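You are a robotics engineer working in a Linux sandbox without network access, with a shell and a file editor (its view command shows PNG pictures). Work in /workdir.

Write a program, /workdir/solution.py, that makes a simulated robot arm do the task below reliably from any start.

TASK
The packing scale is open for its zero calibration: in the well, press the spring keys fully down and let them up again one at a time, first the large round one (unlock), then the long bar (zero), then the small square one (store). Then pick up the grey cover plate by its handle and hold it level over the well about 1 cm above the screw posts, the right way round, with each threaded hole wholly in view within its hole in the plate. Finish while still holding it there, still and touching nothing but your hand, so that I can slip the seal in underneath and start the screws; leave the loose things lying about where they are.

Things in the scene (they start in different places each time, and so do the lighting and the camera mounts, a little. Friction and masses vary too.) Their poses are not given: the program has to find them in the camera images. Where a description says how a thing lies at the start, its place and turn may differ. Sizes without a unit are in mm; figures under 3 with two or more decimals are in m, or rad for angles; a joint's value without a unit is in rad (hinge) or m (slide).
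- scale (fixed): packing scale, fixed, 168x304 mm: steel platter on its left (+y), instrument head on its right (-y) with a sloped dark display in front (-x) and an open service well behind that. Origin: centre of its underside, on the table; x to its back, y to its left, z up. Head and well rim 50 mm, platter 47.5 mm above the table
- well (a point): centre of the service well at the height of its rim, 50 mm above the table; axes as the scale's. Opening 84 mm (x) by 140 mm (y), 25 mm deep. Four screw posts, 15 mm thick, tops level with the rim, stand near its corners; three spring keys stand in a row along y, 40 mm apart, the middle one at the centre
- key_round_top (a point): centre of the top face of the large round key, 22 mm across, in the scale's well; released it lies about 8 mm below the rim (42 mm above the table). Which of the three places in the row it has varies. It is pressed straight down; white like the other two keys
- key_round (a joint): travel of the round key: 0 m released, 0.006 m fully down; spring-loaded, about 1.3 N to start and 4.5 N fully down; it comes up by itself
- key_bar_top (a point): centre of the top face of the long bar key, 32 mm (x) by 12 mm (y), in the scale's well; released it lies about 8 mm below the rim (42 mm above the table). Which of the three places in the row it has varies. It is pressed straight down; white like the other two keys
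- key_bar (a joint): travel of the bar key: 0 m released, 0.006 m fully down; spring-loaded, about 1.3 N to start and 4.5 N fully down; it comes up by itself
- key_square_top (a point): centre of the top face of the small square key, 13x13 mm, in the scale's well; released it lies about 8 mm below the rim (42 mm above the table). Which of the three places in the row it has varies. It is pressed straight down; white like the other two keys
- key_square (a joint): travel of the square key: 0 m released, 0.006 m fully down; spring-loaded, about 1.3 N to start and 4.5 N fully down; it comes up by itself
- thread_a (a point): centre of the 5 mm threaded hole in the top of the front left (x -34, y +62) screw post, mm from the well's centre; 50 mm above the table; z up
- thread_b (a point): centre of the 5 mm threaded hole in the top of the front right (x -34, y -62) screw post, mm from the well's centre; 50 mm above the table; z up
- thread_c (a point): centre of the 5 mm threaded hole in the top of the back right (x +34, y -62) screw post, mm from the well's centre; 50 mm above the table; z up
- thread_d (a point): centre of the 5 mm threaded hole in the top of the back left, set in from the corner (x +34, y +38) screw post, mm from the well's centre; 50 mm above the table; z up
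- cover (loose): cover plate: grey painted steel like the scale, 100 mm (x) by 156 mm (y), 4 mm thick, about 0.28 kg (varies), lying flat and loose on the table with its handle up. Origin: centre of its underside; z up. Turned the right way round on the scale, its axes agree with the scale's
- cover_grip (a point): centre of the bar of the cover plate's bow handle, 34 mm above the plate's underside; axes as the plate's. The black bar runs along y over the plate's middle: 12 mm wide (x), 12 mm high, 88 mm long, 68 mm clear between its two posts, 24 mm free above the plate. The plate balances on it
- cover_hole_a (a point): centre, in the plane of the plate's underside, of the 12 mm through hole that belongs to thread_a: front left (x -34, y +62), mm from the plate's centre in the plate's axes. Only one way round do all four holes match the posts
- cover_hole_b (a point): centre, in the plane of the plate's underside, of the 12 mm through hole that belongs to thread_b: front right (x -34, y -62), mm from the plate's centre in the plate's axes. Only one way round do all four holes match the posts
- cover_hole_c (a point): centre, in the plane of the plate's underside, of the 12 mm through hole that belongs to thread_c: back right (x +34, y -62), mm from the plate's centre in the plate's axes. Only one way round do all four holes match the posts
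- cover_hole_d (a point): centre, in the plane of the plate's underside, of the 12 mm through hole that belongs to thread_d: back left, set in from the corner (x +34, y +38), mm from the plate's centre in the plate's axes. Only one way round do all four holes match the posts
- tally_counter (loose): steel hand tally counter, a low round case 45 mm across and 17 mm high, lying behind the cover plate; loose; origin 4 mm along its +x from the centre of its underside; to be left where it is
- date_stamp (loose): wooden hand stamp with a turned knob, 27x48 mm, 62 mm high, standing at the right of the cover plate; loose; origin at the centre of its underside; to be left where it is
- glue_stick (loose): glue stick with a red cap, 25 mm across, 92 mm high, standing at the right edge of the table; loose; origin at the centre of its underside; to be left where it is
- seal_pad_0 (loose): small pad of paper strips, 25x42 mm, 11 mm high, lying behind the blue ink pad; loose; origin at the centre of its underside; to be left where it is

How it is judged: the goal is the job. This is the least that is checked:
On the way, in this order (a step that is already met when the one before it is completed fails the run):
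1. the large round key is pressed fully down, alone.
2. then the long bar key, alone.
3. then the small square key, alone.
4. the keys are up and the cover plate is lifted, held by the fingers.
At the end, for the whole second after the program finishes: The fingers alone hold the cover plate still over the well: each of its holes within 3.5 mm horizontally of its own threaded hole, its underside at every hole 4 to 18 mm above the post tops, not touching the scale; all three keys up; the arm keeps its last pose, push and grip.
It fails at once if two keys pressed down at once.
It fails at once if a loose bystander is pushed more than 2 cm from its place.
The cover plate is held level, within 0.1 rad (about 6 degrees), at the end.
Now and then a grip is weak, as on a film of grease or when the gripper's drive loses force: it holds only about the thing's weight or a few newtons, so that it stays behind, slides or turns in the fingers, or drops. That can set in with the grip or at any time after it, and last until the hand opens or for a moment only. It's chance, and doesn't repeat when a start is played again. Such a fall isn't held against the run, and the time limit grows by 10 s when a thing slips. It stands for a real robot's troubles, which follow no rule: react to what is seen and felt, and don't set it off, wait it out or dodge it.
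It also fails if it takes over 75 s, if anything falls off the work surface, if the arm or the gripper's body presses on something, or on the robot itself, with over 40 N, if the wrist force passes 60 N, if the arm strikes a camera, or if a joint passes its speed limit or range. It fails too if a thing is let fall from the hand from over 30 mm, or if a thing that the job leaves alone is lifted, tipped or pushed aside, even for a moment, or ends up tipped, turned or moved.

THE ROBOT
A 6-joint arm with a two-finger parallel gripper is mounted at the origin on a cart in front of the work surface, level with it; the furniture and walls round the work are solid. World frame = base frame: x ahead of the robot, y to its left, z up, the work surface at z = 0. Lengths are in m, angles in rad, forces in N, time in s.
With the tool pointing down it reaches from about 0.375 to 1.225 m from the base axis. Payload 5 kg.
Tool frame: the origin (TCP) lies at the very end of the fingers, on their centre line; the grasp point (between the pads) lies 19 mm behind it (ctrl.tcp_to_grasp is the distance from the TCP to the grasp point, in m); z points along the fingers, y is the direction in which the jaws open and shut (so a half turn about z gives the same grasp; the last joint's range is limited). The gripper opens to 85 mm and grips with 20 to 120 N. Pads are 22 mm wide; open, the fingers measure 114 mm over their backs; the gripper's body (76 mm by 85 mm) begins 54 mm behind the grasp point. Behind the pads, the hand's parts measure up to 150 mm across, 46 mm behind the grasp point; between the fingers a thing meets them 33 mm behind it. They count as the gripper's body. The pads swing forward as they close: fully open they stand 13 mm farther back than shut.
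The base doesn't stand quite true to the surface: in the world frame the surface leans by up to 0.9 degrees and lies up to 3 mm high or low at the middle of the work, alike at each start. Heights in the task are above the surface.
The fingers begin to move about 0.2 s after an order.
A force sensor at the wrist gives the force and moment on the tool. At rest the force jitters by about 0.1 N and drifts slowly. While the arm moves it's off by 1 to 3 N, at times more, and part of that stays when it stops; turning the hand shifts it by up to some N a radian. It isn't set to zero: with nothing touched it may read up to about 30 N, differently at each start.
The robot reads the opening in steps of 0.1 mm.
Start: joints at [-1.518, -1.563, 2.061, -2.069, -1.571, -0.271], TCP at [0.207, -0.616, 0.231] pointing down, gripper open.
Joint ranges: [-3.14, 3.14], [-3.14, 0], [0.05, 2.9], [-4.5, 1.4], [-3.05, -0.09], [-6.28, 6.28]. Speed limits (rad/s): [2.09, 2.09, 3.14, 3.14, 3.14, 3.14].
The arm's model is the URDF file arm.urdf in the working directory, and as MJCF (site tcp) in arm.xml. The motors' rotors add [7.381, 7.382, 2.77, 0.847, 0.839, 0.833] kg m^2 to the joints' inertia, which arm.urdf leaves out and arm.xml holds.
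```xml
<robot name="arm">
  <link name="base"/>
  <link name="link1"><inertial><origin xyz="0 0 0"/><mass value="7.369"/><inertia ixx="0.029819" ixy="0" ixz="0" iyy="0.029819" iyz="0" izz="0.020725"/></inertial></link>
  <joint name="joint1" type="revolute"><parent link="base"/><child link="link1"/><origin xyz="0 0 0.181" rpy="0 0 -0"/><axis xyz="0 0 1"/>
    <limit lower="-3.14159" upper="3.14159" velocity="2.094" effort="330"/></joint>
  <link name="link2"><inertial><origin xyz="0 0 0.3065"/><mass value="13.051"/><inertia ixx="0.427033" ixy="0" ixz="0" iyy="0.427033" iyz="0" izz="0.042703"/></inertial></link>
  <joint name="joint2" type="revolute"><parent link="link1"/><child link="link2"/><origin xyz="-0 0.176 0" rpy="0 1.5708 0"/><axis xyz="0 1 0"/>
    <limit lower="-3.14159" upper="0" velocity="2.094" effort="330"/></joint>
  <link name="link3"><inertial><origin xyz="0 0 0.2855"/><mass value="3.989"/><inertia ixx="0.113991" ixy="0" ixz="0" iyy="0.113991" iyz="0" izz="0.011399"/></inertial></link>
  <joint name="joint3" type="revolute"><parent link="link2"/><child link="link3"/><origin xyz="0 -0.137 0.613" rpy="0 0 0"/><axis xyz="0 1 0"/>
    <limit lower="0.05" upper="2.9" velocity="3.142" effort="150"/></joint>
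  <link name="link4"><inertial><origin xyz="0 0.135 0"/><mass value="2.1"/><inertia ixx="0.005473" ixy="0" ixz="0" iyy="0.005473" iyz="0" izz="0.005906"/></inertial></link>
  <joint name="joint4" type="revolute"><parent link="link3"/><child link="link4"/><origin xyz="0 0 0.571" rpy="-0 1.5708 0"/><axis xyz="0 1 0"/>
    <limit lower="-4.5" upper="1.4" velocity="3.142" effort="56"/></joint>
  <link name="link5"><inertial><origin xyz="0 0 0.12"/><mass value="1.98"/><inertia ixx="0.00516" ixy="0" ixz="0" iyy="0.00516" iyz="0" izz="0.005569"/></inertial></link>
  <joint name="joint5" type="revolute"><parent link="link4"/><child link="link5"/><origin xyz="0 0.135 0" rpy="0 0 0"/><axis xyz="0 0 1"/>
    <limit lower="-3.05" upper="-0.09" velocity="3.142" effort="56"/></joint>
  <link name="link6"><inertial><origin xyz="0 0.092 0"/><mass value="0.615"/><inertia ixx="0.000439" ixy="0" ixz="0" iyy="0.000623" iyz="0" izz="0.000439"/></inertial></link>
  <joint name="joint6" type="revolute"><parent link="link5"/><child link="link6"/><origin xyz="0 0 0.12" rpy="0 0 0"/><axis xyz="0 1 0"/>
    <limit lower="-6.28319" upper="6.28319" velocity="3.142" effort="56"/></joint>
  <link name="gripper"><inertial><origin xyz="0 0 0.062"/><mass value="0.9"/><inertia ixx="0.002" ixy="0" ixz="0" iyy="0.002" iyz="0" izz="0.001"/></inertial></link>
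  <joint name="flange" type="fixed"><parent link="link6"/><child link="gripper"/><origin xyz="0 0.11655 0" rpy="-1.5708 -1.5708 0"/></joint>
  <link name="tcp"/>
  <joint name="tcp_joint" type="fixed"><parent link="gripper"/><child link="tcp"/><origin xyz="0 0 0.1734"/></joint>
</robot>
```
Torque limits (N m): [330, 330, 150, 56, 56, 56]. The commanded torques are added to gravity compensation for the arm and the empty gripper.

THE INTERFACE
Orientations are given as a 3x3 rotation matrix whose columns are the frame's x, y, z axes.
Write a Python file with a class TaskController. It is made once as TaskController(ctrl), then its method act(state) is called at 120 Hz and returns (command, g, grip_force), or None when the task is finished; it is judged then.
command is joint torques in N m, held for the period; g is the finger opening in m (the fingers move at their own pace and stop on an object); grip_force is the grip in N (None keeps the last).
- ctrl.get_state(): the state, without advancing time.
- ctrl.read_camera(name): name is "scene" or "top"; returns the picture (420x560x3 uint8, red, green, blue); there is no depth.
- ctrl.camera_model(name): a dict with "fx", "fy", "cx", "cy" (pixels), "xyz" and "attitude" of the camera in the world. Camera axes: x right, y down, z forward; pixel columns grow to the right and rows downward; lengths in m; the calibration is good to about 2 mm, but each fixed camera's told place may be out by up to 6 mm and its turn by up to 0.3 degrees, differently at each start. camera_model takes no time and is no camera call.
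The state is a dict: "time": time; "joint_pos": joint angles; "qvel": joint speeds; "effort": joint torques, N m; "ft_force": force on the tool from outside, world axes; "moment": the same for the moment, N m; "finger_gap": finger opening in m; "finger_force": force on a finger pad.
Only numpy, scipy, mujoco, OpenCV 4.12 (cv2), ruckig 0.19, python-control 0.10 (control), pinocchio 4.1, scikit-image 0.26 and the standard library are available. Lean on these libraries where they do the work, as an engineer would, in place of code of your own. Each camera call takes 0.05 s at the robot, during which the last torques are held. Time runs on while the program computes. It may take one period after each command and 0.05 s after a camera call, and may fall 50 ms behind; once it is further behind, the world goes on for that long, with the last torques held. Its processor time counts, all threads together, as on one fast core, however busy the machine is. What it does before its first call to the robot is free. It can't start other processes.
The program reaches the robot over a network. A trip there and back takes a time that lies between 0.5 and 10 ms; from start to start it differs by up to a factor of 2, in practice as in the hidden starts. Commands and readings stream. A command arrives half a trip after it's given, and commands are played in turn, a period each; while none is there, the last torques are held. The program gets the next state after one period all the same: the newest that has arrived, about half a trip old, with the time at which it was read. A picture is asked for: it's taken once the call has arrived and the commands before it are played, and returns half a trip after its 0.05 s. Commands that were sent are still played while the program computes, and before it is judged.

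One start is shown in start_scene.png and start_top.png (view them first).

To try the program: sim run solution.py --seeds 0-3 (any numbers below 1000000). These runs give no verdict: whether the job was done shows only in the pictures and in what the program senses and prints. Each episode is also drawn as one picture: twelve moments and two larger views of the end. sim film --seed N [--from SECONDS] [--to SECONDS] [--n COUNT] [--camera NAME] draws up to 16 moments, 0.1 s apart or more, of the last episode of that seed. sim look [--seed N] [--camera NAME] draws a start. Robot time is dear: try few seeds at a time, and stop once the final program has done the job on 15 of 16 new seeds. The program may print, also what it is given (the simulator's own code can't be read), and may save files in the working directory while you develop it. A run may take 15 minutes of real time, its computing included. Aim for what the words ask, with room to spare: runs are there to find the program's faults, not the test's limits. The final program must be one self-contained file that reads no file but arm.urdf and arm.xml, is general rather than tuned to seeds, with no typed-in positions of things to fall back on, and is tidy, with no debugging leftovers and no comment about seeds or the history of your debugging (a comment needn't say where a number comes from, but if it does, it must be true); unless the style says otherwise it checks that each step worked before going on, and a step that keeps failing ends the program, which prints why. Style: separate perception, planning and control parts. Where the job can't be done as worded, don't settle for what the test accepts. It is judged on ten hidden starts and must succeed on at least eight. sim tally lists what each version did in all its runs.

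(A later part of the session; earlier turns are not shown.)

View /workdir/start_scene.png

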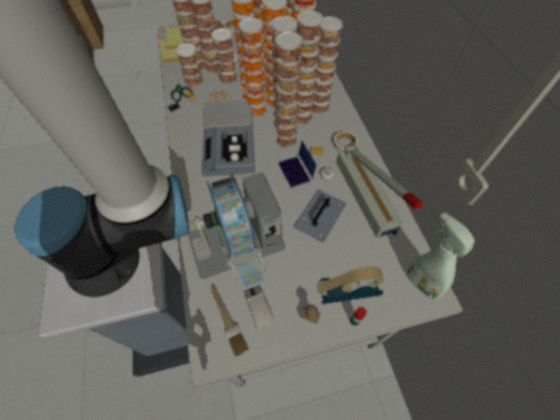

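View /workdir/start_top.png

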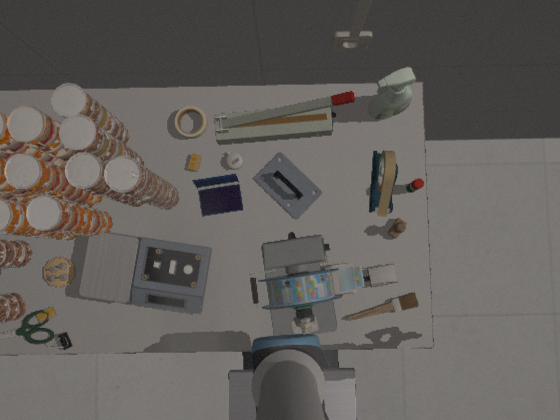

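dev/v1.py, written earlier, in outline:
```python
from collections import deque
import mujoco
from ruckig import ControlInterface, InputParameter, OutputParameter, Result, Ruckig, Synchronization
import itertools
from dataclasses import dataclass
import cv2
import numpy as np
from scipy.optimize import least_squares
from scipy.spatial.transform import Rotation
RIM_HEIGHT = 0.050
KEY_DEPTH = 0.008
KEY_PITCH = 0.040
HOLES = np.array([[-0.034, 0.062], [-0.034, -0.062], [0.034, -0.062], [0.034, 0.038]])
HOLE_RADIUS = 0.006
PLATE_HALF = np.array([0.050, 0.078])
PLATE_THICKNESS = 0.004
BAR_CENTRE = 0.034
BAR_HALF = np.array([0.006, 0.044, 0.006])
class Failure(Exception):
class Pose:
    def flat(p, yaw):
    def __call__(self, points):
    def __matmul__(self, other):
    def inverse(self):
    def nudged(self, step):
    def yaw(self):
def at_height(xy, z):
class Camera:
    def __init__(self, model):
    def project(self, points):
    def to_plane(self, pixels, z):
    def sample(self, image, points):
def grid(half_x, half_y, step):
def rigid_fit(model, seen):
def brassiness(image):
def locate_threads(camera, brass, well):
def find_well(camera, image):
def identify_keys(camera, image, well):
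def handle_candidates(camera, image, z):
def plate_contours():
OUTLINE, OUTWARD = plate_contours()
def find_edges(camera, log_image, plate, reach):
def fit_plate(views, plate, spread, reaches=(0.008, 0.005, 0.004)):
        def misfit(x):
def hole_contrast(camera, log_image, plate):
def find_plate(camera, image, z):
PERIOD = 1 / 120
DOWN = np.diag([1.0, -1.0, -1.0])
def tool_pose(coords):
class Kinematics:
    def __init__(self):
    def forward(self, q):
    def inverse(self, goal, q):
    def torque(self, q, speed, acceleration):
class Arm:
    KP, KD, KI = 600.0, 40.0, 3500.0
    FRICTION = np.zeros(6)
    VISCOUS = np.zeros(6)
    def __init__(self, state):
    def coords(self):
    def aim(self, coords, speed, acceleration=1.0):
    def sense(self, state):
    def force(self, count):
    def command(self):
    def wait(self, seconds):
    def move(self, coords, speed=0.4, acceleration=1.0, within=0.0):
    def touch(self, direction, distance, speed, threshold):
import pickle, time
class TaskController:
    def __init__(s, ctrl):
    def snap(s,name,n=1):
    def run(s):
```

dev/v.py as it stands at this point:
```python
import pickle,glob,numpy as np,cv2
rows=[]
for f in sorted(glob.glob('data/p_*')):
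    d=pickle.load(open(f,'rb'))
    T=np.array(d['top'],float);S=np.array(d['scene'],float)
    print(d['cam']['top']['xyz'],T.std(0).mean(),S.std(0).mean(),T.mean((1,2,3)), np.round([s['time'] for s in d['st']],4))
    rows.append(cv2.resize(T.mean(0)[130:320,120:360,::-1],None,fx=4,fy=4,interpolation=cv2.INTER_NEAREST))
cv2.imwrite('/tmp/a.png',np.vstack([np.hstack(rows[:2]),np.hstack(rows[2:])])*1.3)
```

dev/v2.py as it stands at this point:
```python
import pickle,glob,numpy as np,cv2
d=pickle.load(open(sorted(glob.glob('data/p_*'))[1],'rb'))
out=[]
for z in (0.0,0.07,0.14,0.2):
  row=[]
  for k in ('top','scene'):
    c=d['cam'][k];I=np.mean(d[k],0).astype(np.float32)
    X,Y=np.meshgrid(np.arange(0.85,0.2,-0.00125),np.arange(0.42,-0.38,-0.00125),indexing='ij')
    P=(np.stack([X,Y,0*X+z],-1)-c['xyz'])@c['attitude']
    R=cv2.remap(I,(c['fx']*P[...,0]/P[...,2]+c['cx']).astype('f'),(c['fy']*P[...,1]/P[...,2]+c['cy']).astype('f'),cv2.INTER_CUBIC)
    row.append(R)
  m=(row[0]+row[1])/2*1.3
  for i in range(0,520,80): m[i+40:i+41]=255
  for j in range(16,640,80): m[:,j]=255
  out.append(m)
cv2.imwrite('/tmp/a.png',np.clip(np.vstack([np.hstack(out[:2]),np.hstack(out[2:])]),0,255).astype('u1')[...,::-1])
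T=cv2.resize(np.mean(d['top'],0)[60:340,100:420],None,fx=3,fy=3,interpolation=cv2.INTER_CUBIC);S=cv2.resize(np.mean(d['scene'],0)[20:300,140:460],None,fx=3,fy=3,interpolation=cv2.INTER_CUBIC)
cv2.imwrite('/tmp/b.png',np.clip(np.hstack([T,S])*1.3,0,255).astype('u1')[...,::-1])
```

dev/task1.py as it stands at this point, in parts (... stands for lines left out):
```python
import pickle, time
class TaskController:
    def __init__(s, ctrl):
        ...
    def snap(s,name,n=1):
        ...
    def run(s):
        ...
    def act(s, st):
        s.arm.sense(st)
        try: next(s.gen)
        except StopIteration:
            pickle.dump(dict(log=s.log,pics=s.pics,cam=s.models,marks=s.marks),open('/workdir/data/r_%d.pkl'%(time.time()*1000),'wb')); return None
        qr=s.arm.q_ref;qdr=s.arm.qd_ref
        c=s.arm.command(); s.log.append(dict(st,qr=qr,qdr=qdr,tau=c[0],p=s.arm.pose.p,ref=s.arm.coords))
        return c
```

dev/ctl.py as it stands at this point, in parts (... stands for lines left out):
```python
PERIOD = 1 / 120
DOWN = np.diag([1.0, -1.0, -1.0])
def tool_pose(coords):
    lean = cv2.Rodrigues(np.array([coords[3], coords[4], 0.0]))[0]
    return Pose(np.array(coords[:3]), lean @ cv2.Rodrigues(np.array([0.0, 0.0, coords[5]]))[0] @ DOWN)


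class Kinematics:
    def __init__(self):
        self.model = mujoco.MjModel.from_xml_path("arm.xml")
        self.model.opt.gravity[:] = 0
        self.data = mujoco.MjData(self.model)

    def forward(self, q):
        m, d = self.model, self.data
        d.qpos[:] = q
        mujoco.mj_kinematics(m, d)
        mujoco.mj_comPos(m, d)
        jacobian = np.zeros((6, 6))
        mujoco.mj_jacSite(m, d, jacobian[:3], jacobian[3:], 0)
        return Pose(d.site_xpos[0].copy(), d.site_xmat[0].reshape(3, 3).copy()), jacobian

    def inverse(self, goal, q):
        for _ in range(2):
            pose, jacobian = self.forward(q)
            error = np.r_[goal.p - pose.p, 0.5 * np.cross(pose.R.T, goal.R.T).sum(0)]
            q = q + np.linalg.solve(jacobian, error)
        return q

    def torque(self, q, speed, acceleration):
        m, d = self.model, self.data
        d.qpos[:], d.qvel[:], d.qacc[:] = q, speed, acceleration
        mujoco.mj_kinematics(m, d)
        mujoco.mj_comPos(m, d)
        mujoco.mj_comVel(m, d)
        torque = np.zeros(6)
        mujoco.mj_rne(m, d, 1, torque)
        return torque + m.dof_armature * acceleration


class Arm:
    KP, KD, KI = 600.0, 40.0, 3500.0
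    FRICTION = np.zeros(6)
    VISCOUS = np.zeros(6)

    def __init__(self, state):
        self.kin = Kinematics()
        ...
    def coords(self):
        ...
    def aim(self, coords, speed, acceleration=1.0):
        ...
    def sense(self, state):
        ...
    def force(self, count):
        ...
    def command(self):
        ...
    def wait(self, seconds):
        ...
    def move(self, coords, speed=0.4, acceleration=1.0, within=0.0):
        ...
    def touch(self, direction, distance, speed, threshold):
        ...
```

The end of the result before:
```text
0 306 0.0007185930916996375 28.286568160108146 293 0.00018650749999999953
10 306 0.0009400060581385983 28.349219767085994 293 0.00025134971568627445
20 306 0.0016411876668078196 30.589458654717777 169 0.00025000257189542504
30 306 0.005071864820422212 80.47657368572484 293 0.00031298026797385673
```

```bash
cd /workdir; cat > dev/task0.py <<'E'

import pickle, time
class TaskController:
    def __init__(s, ctrl):
        s.c=ctrl; s.arm=Arm(ctrl.get_state()); s.gen=s.run(); s.f=open('/workdir/data/l_%d.pkl'%(time.time()*1000),'wb',buffering=0)
        s.arm.KP,s.arm.KD,s.arm.KI=250.,25.,800.; s.ex=np.zeros(6)
    def run(s):
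        a=s.arm
        yield from a.wait(.1)
        s.c.read_camera('top')
        yield from a.wait(.1)
        c=a.coords;c[2]=0.3
        yield from a.move(c)
        yield from a.wait(.3)
        a.opening=0
        yield from a.move(np.r_[.6,-.05,.3,0,0,-1.4],0.4,.8)
        yield from a.wait(.5)
        for v,dd in ((.015,.015),(.1,.08)):
          for d in (np.r_[1,0,0,0,0,0],np.r_[0,1,0,0,0,0],np.r_[0,0,1,0,0,0]):
            c=a.coords
            yield from a.move(c+d*dd,v)
            yield from a.move(c,v)
        yield from a.move(c+[0,0,0,.2,.2,1])
        yield from a.move(c)
        yield from a.wait(.5)
    def act(s, st):
        s.arm.sense(st)
        try: next(s.gen)
        except StopIteration: return None
        qr=s.arm.q_ref;qdr=s.arm.qd_ref
        c=s.arm.command(); s.f.write(pickle.dumps(dict(st,qr=qr,qdr=qdr,tau=c[0],p=s.arm.pose.p,ref=s.arm.coords)))
        return c
E
cat dev/hdr.py dev/perc.py dev/ctl.py dev/task0.py > dev/v0.py; time sim run dev/v0.py --seeds 1; python -c "import matplotlib; print('mpl')"
```

```text
seed 1: ran (20.45 s)
  peaks (forces smoothed over 0.04 s; joint_speed as a share of its limit): {'wrist_N': 1.59, 'joint_speed': 0.51}
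seed 1 drawn, picture: /workdir/pics/film_6_1.png
1 run
mpl

real	0m41.174s
user	0m0.033s
sys	0m0.017s
```

```bash
cd /workdir; cat > dev/ld.py <<'E'
import pickle,glob,numpy as np
import matplotlib;matplotlib.use('Agg');import matplotlib.pyplot as plt
def load(f):
    L=[]
    with open(f,'rb') as h:
        while 1:
            try:L.append(pickle.load(h))
            except Exception:break
    return L
def arr(L): return {k:np.array([x[k] for x in L]) for k in L[0]}
E
cat > dev/a1.py <<'E'
import sys;sys.path.insert(0,'dev')
from ld import *
from v0 import *
D=arr(load(sorted(glob.glob('data/l_*'))[-1]));t=D['time']
print(np.unique(np.round(np.diff(t),4),return_counts=True))
k=Kinematics();qd=D['qvel'];q=D['joint_pos'];qdd=np.gradient(qd,axis=0)*120
idyn=np.array([k.torque(*x) for x in zip(q,qd,qdd)])
m=mujoco.MjModel.from_xml_path('arm.xml');d=mujoco.MjData(m);G=[]
for x in q: d.qpos[:]=x;mujoco.mj_forward(m,d);G.append(d.qfrc_bias.copy())
eff=D['effort']-np.array(G)
for lag in range(6): print(lag,np.std(np.diff(eff,axis=0)[6:]-np.diff(D['tau'],axis=0)[6-lag:len(t)-1-lag],axis=0).round(3))
fq=np.gradient(q,axis=0)*120
for lag in range(4): print('v',lag,np.std(qd[6:]-fq[6-lag:len(t)-lag],axis=0).round(4))
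f,A=plt.subplots(6,3,figsize=(20,14))
for j in range(6):
    A[j,0].plot(t,(D['qr']-q)[:,j]*1e3);A[j,1].plot(t,D['tau'][:,j],t,eff[:,j],lw=.6);A[j,2].plot(qd[:,j],(eff-idyn)[:,j],'.',ms=2)
plt.tight_layout();plt.savefig('/tmp/a.png',dpi=90)
f,A=plt.subplots(4,1,figsize=(20,12))
A[0].plot(t,D['ft_force']-D['ft_force'][0]);A[1].plot(t,D['moment']-D['moment'][0]);A[2].plot(t,(D['p']-np.roll(D['ref'],1,0)[:,:3])[:]*1e3);A[2].set_ylim(-4,4);A[3].plot(t,D['finger_gap']*1e3,t,D['finger_force'])
plt.tight_layout();plt.savefig('/tmp/b.png',dpi=90)
E
python dev/a1.py
```

View /tmp/a.png

View /tmp/b.png

```text
(array([0.0083, 0.0084, 0.075 ]), array([1525,  762,    1]))
0 [0.39  0.52  0.275 0.077 0.07  0.076]
1 [0.331 0.454 0.242 0.075 0.07  0.072]
2 [0.147 0.19  0.105 0.067 0.065 0.066]
3 [0.322 0.387 0.197 0.075 0.07  0.072]
4 [0.403 0.53  0.28  0.077 0.07  0.077]
5 [0.459 0.618 0.313 0.079 0.068 0.083]
v 0 [0.0011 0.001  0.0012 0.0016 0.0007 0.0025]
v 1 [0.0038 0.0032 0.0036 0.0044 0.0011 0.0104]
v 2 [0.0074 0.0063 0.0069 0.0084 0.0019 0.0206]
v 3 [0.011  0.0094 0.0103 0.0124 0.0027 0.0308]
```

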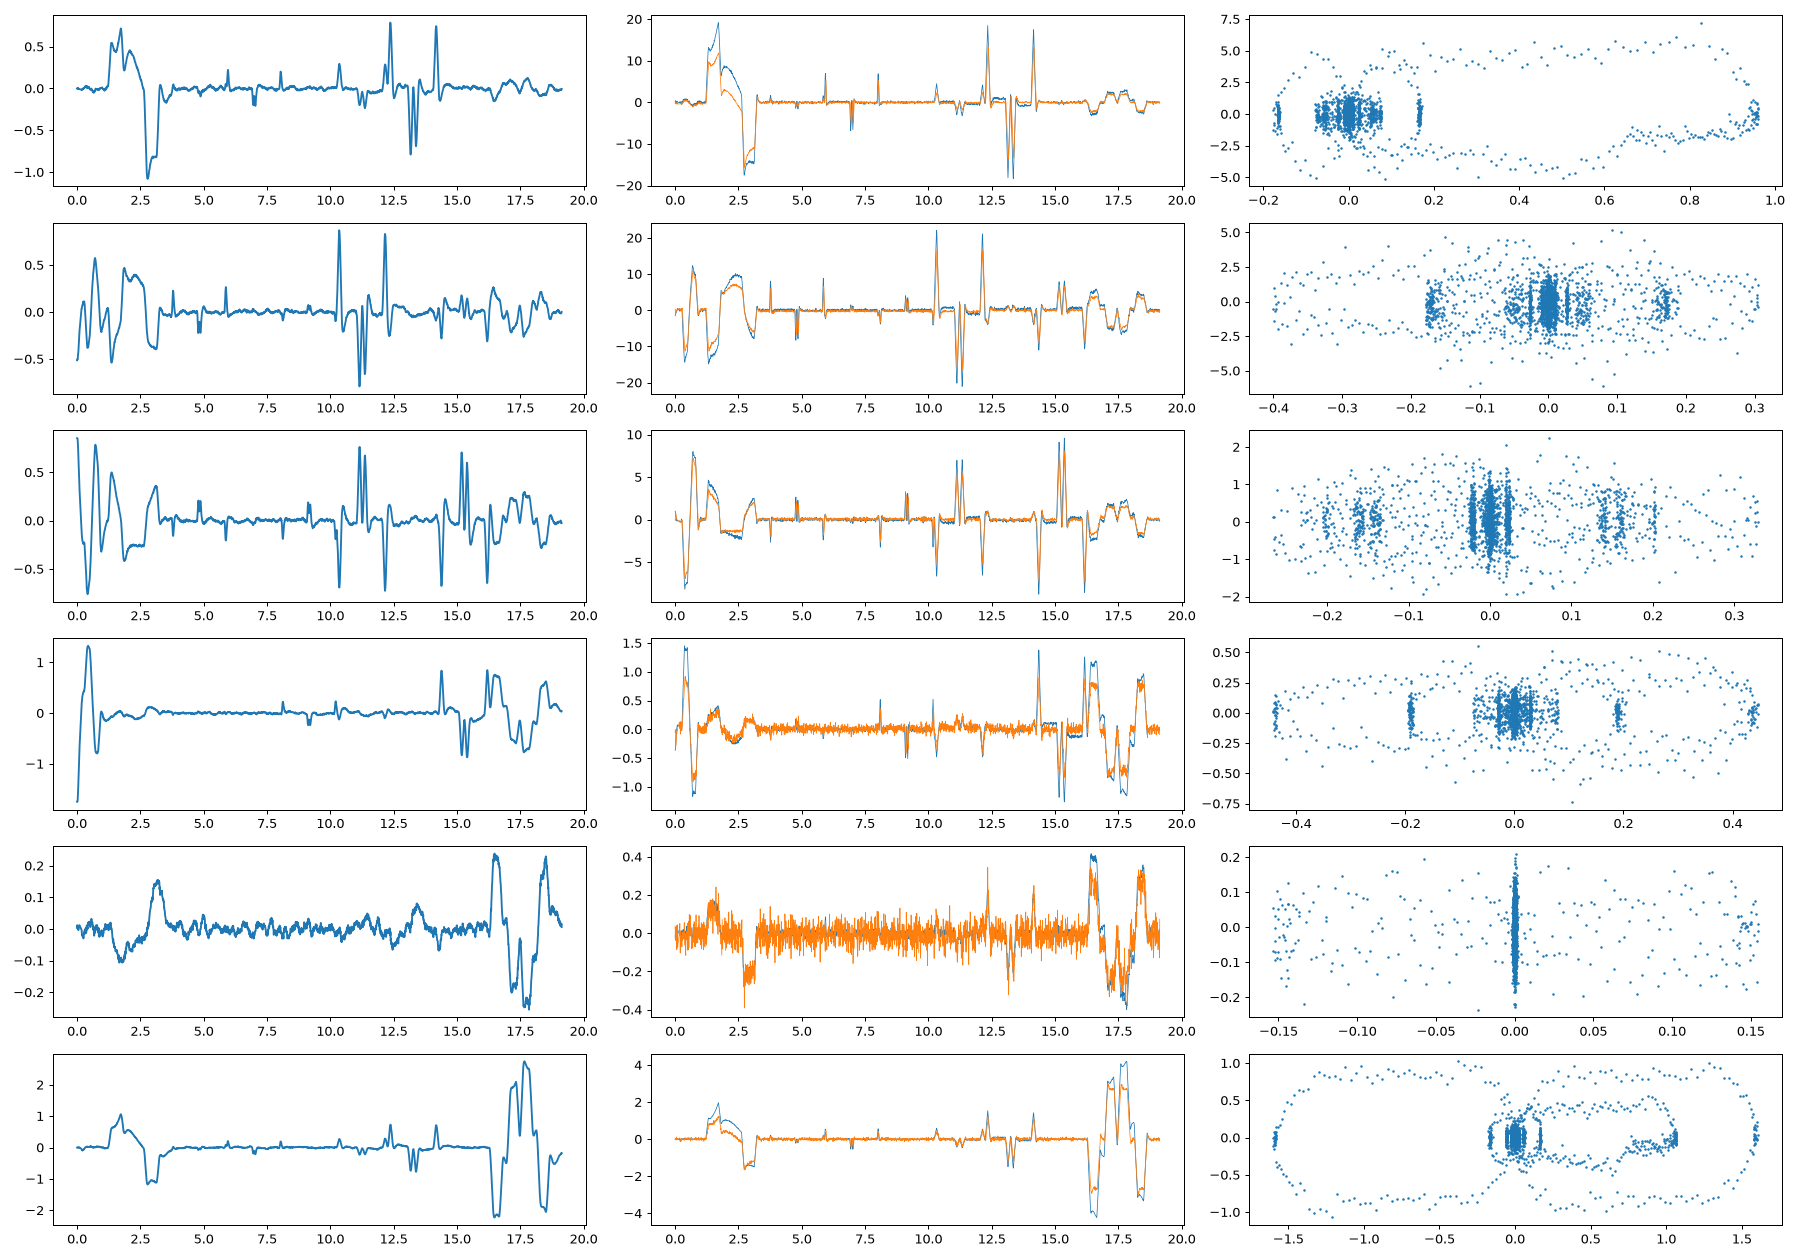

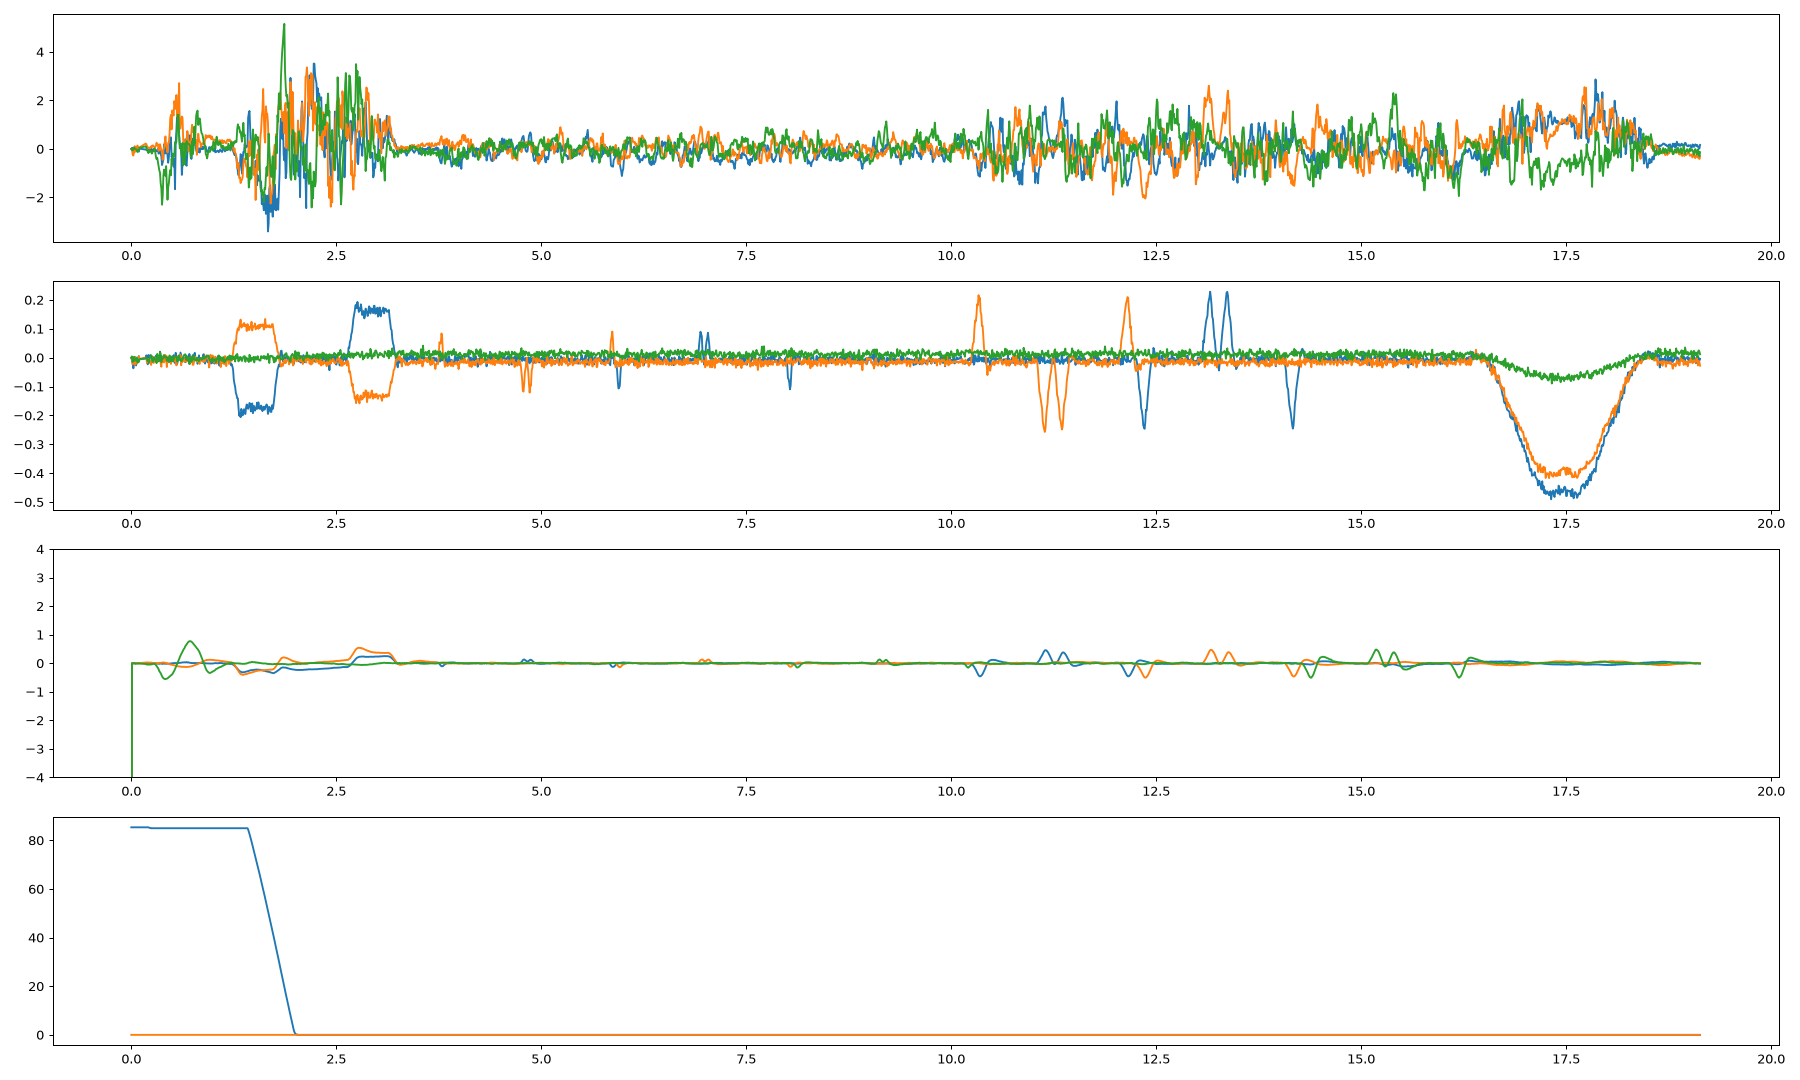

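```bash
cd /workdir; sed -i 's/600.0, 40.0, 3500.0/250.0, 25.0, 800.0/' dev/ctl.py; python - <<'E'
s=open('dev/task1.py').read()
s=s.replace("s.log=[];","s.log=[]; s.f=open('/workdir/data/l_%d.pkl'%(time.time()*1000),'wb',buffering=0);")
s=s.replace("s.log.append(dict(st,qr=qr,qdr=qdr,tau=c[0],p=s.arm.pose.p,ref=s.arm.coords))","s.f.write(pickle.dumps(dict(st,qr=qr,qdr=qdr,tau=c[0],p=s.arm.pose.p,ref=s.arm.coords)))")
s=s.replace("0.6,1.2","0.45,1.0").replace("0.5,1.2","0.45,1.0")
open('dev/task1.py','w').write(s)
E
cat dev/hdr.py dev/perc.py dev/ctl.py dev/task1.py > dev/v1.py; time sim run dev/v1.py --seeds 1
```

```text
seed 1: ran (42.85 s, 0.05 s of it while the program computed)
  peaks (forces smoothed over 0.04 s; joint_speed as a share of its limit): {'wrist_N': 26.71, 'joint_speed': 0.63}
  printed:
    [ 0.20678159 -0.61570837  0.23054669  0.          0.         -1.24699513] [0.43951519 0.3080635  0.05      ] 0.17911279918558123 {'round': 0.04, 'bar': -0.04, 'square': 0.0} [ 6.29726072e-01 -1.29819240e-02  8.33676958e-07] 2.3141479077531897
    rim [0.39533129 0.30007831 0.05270051] 5.5 0.0
    front [-3.30020799e-02 -3.33867635e-06 -3.96269299e-03]
    back [ 3.81074296e-02 -4.39299477e-06 -4.04666179e-03] half 0.006445245279223487
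    left [-3.40541389e-05  5.09224676e-02 -4.03496807e-03]
    right [-1.35355217e-05 -6.74295360e-02 -4.00671525e-03] half 0.010823998182797681
    rim [ 4.67604746e-05 -7.20109973e-02  5.14540072e-05]
    rim [5.18540942e-05 7.20185237e-02 3.64185016e-04]
    rim [ 4.50509990e-02 -3.18295717e-05  4.52784844e-04]
    rim [-4.49342028e-02 -9.69054779e-06 -2.96795781e-05]
    round [ 0.00012364  0.04003039 -0.01172672] 20.375
    bar [ 0.0001808  -0.04000808 -0.01191708] 23.1583
    square [ 1.63589490e-04  1.47604346e-05 -1.18268111e-02] 25.7583
    plate [ 0.63376042 -0.02066355  0.00458405] [ 0.63370833 -0.02064864  0.00270135] 0.045
    0.010750000000000001 68.78721356391907 32.6167
seed 1 drawn, picture: /workdir/pics/film_7_1.png
1 run

real	1m30.828s
user	0m0.033s
sys	0m0.021s
```

View /workdir/pics/film_7_1.png

```bash
cd /workdir; cat > dev/a2.py <<'E'
import sys;sys.path.insert(0,'dev')
from ld import *
from v1 import *
D=arr(load(sorted(glob.glob('data/l_*'))[-1]));t=D['time']
f,A=plt.subplots(5,1,figsize=(22,14))
A[0].plot(t,D['ft_force']-D['ft_force'][0]);A[0].set_ylim(-12,15);A[0].grid();A[1].plot(t,D['moment']-D['moment'][0]);A[1].set_ylim(-.4,.4);A[2].plot(t,(D['p']-np.roll(D['ref'],1,0)[:,:3])[:]*1e3);A[2].set_ylim(-4,4);A[3].plot(t,D['finger_gap']*1e3,t,D['finger_force']);A[4].plot(t,D['p'][:,2]*1e3);A[4].set_ylim(0,70)
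plt.tight_layout();plt.savefig('/tmp/b.png',dpi=90)
R=pickle.load(open(sorted(glob.glob('data/r_*'))[-1],'rb'));k=Kinematics();out=[]
for n in ('grip','lift','high','over','near','end'):
    P=R['pics'][n];p=k.forward(P['q'])[0].p;col=[]
    for c in ('top','scene'):
        u=Camera(R['cam'][c]).project(p).astype(int)
        col.append(cv2.resize(P[c][u[1]-52:u[1]+52,u[0]-52:u[0]+52],None,fx=6,fy=6,interpolation=cv2.INTER_CUBIC))
    out.append(np.vstack(col))
for i in (0,1): cv2.imwrite('/tmp/c%d.png'%i,np.clip(np.hstack(out[3*i:3*i+3])*1.4,0,255).astype('u1')[...,::-1])
E
python dev/a2.py
```

View /tmp/b.png

View /tmp/c0.png

View /tmp/c1.png

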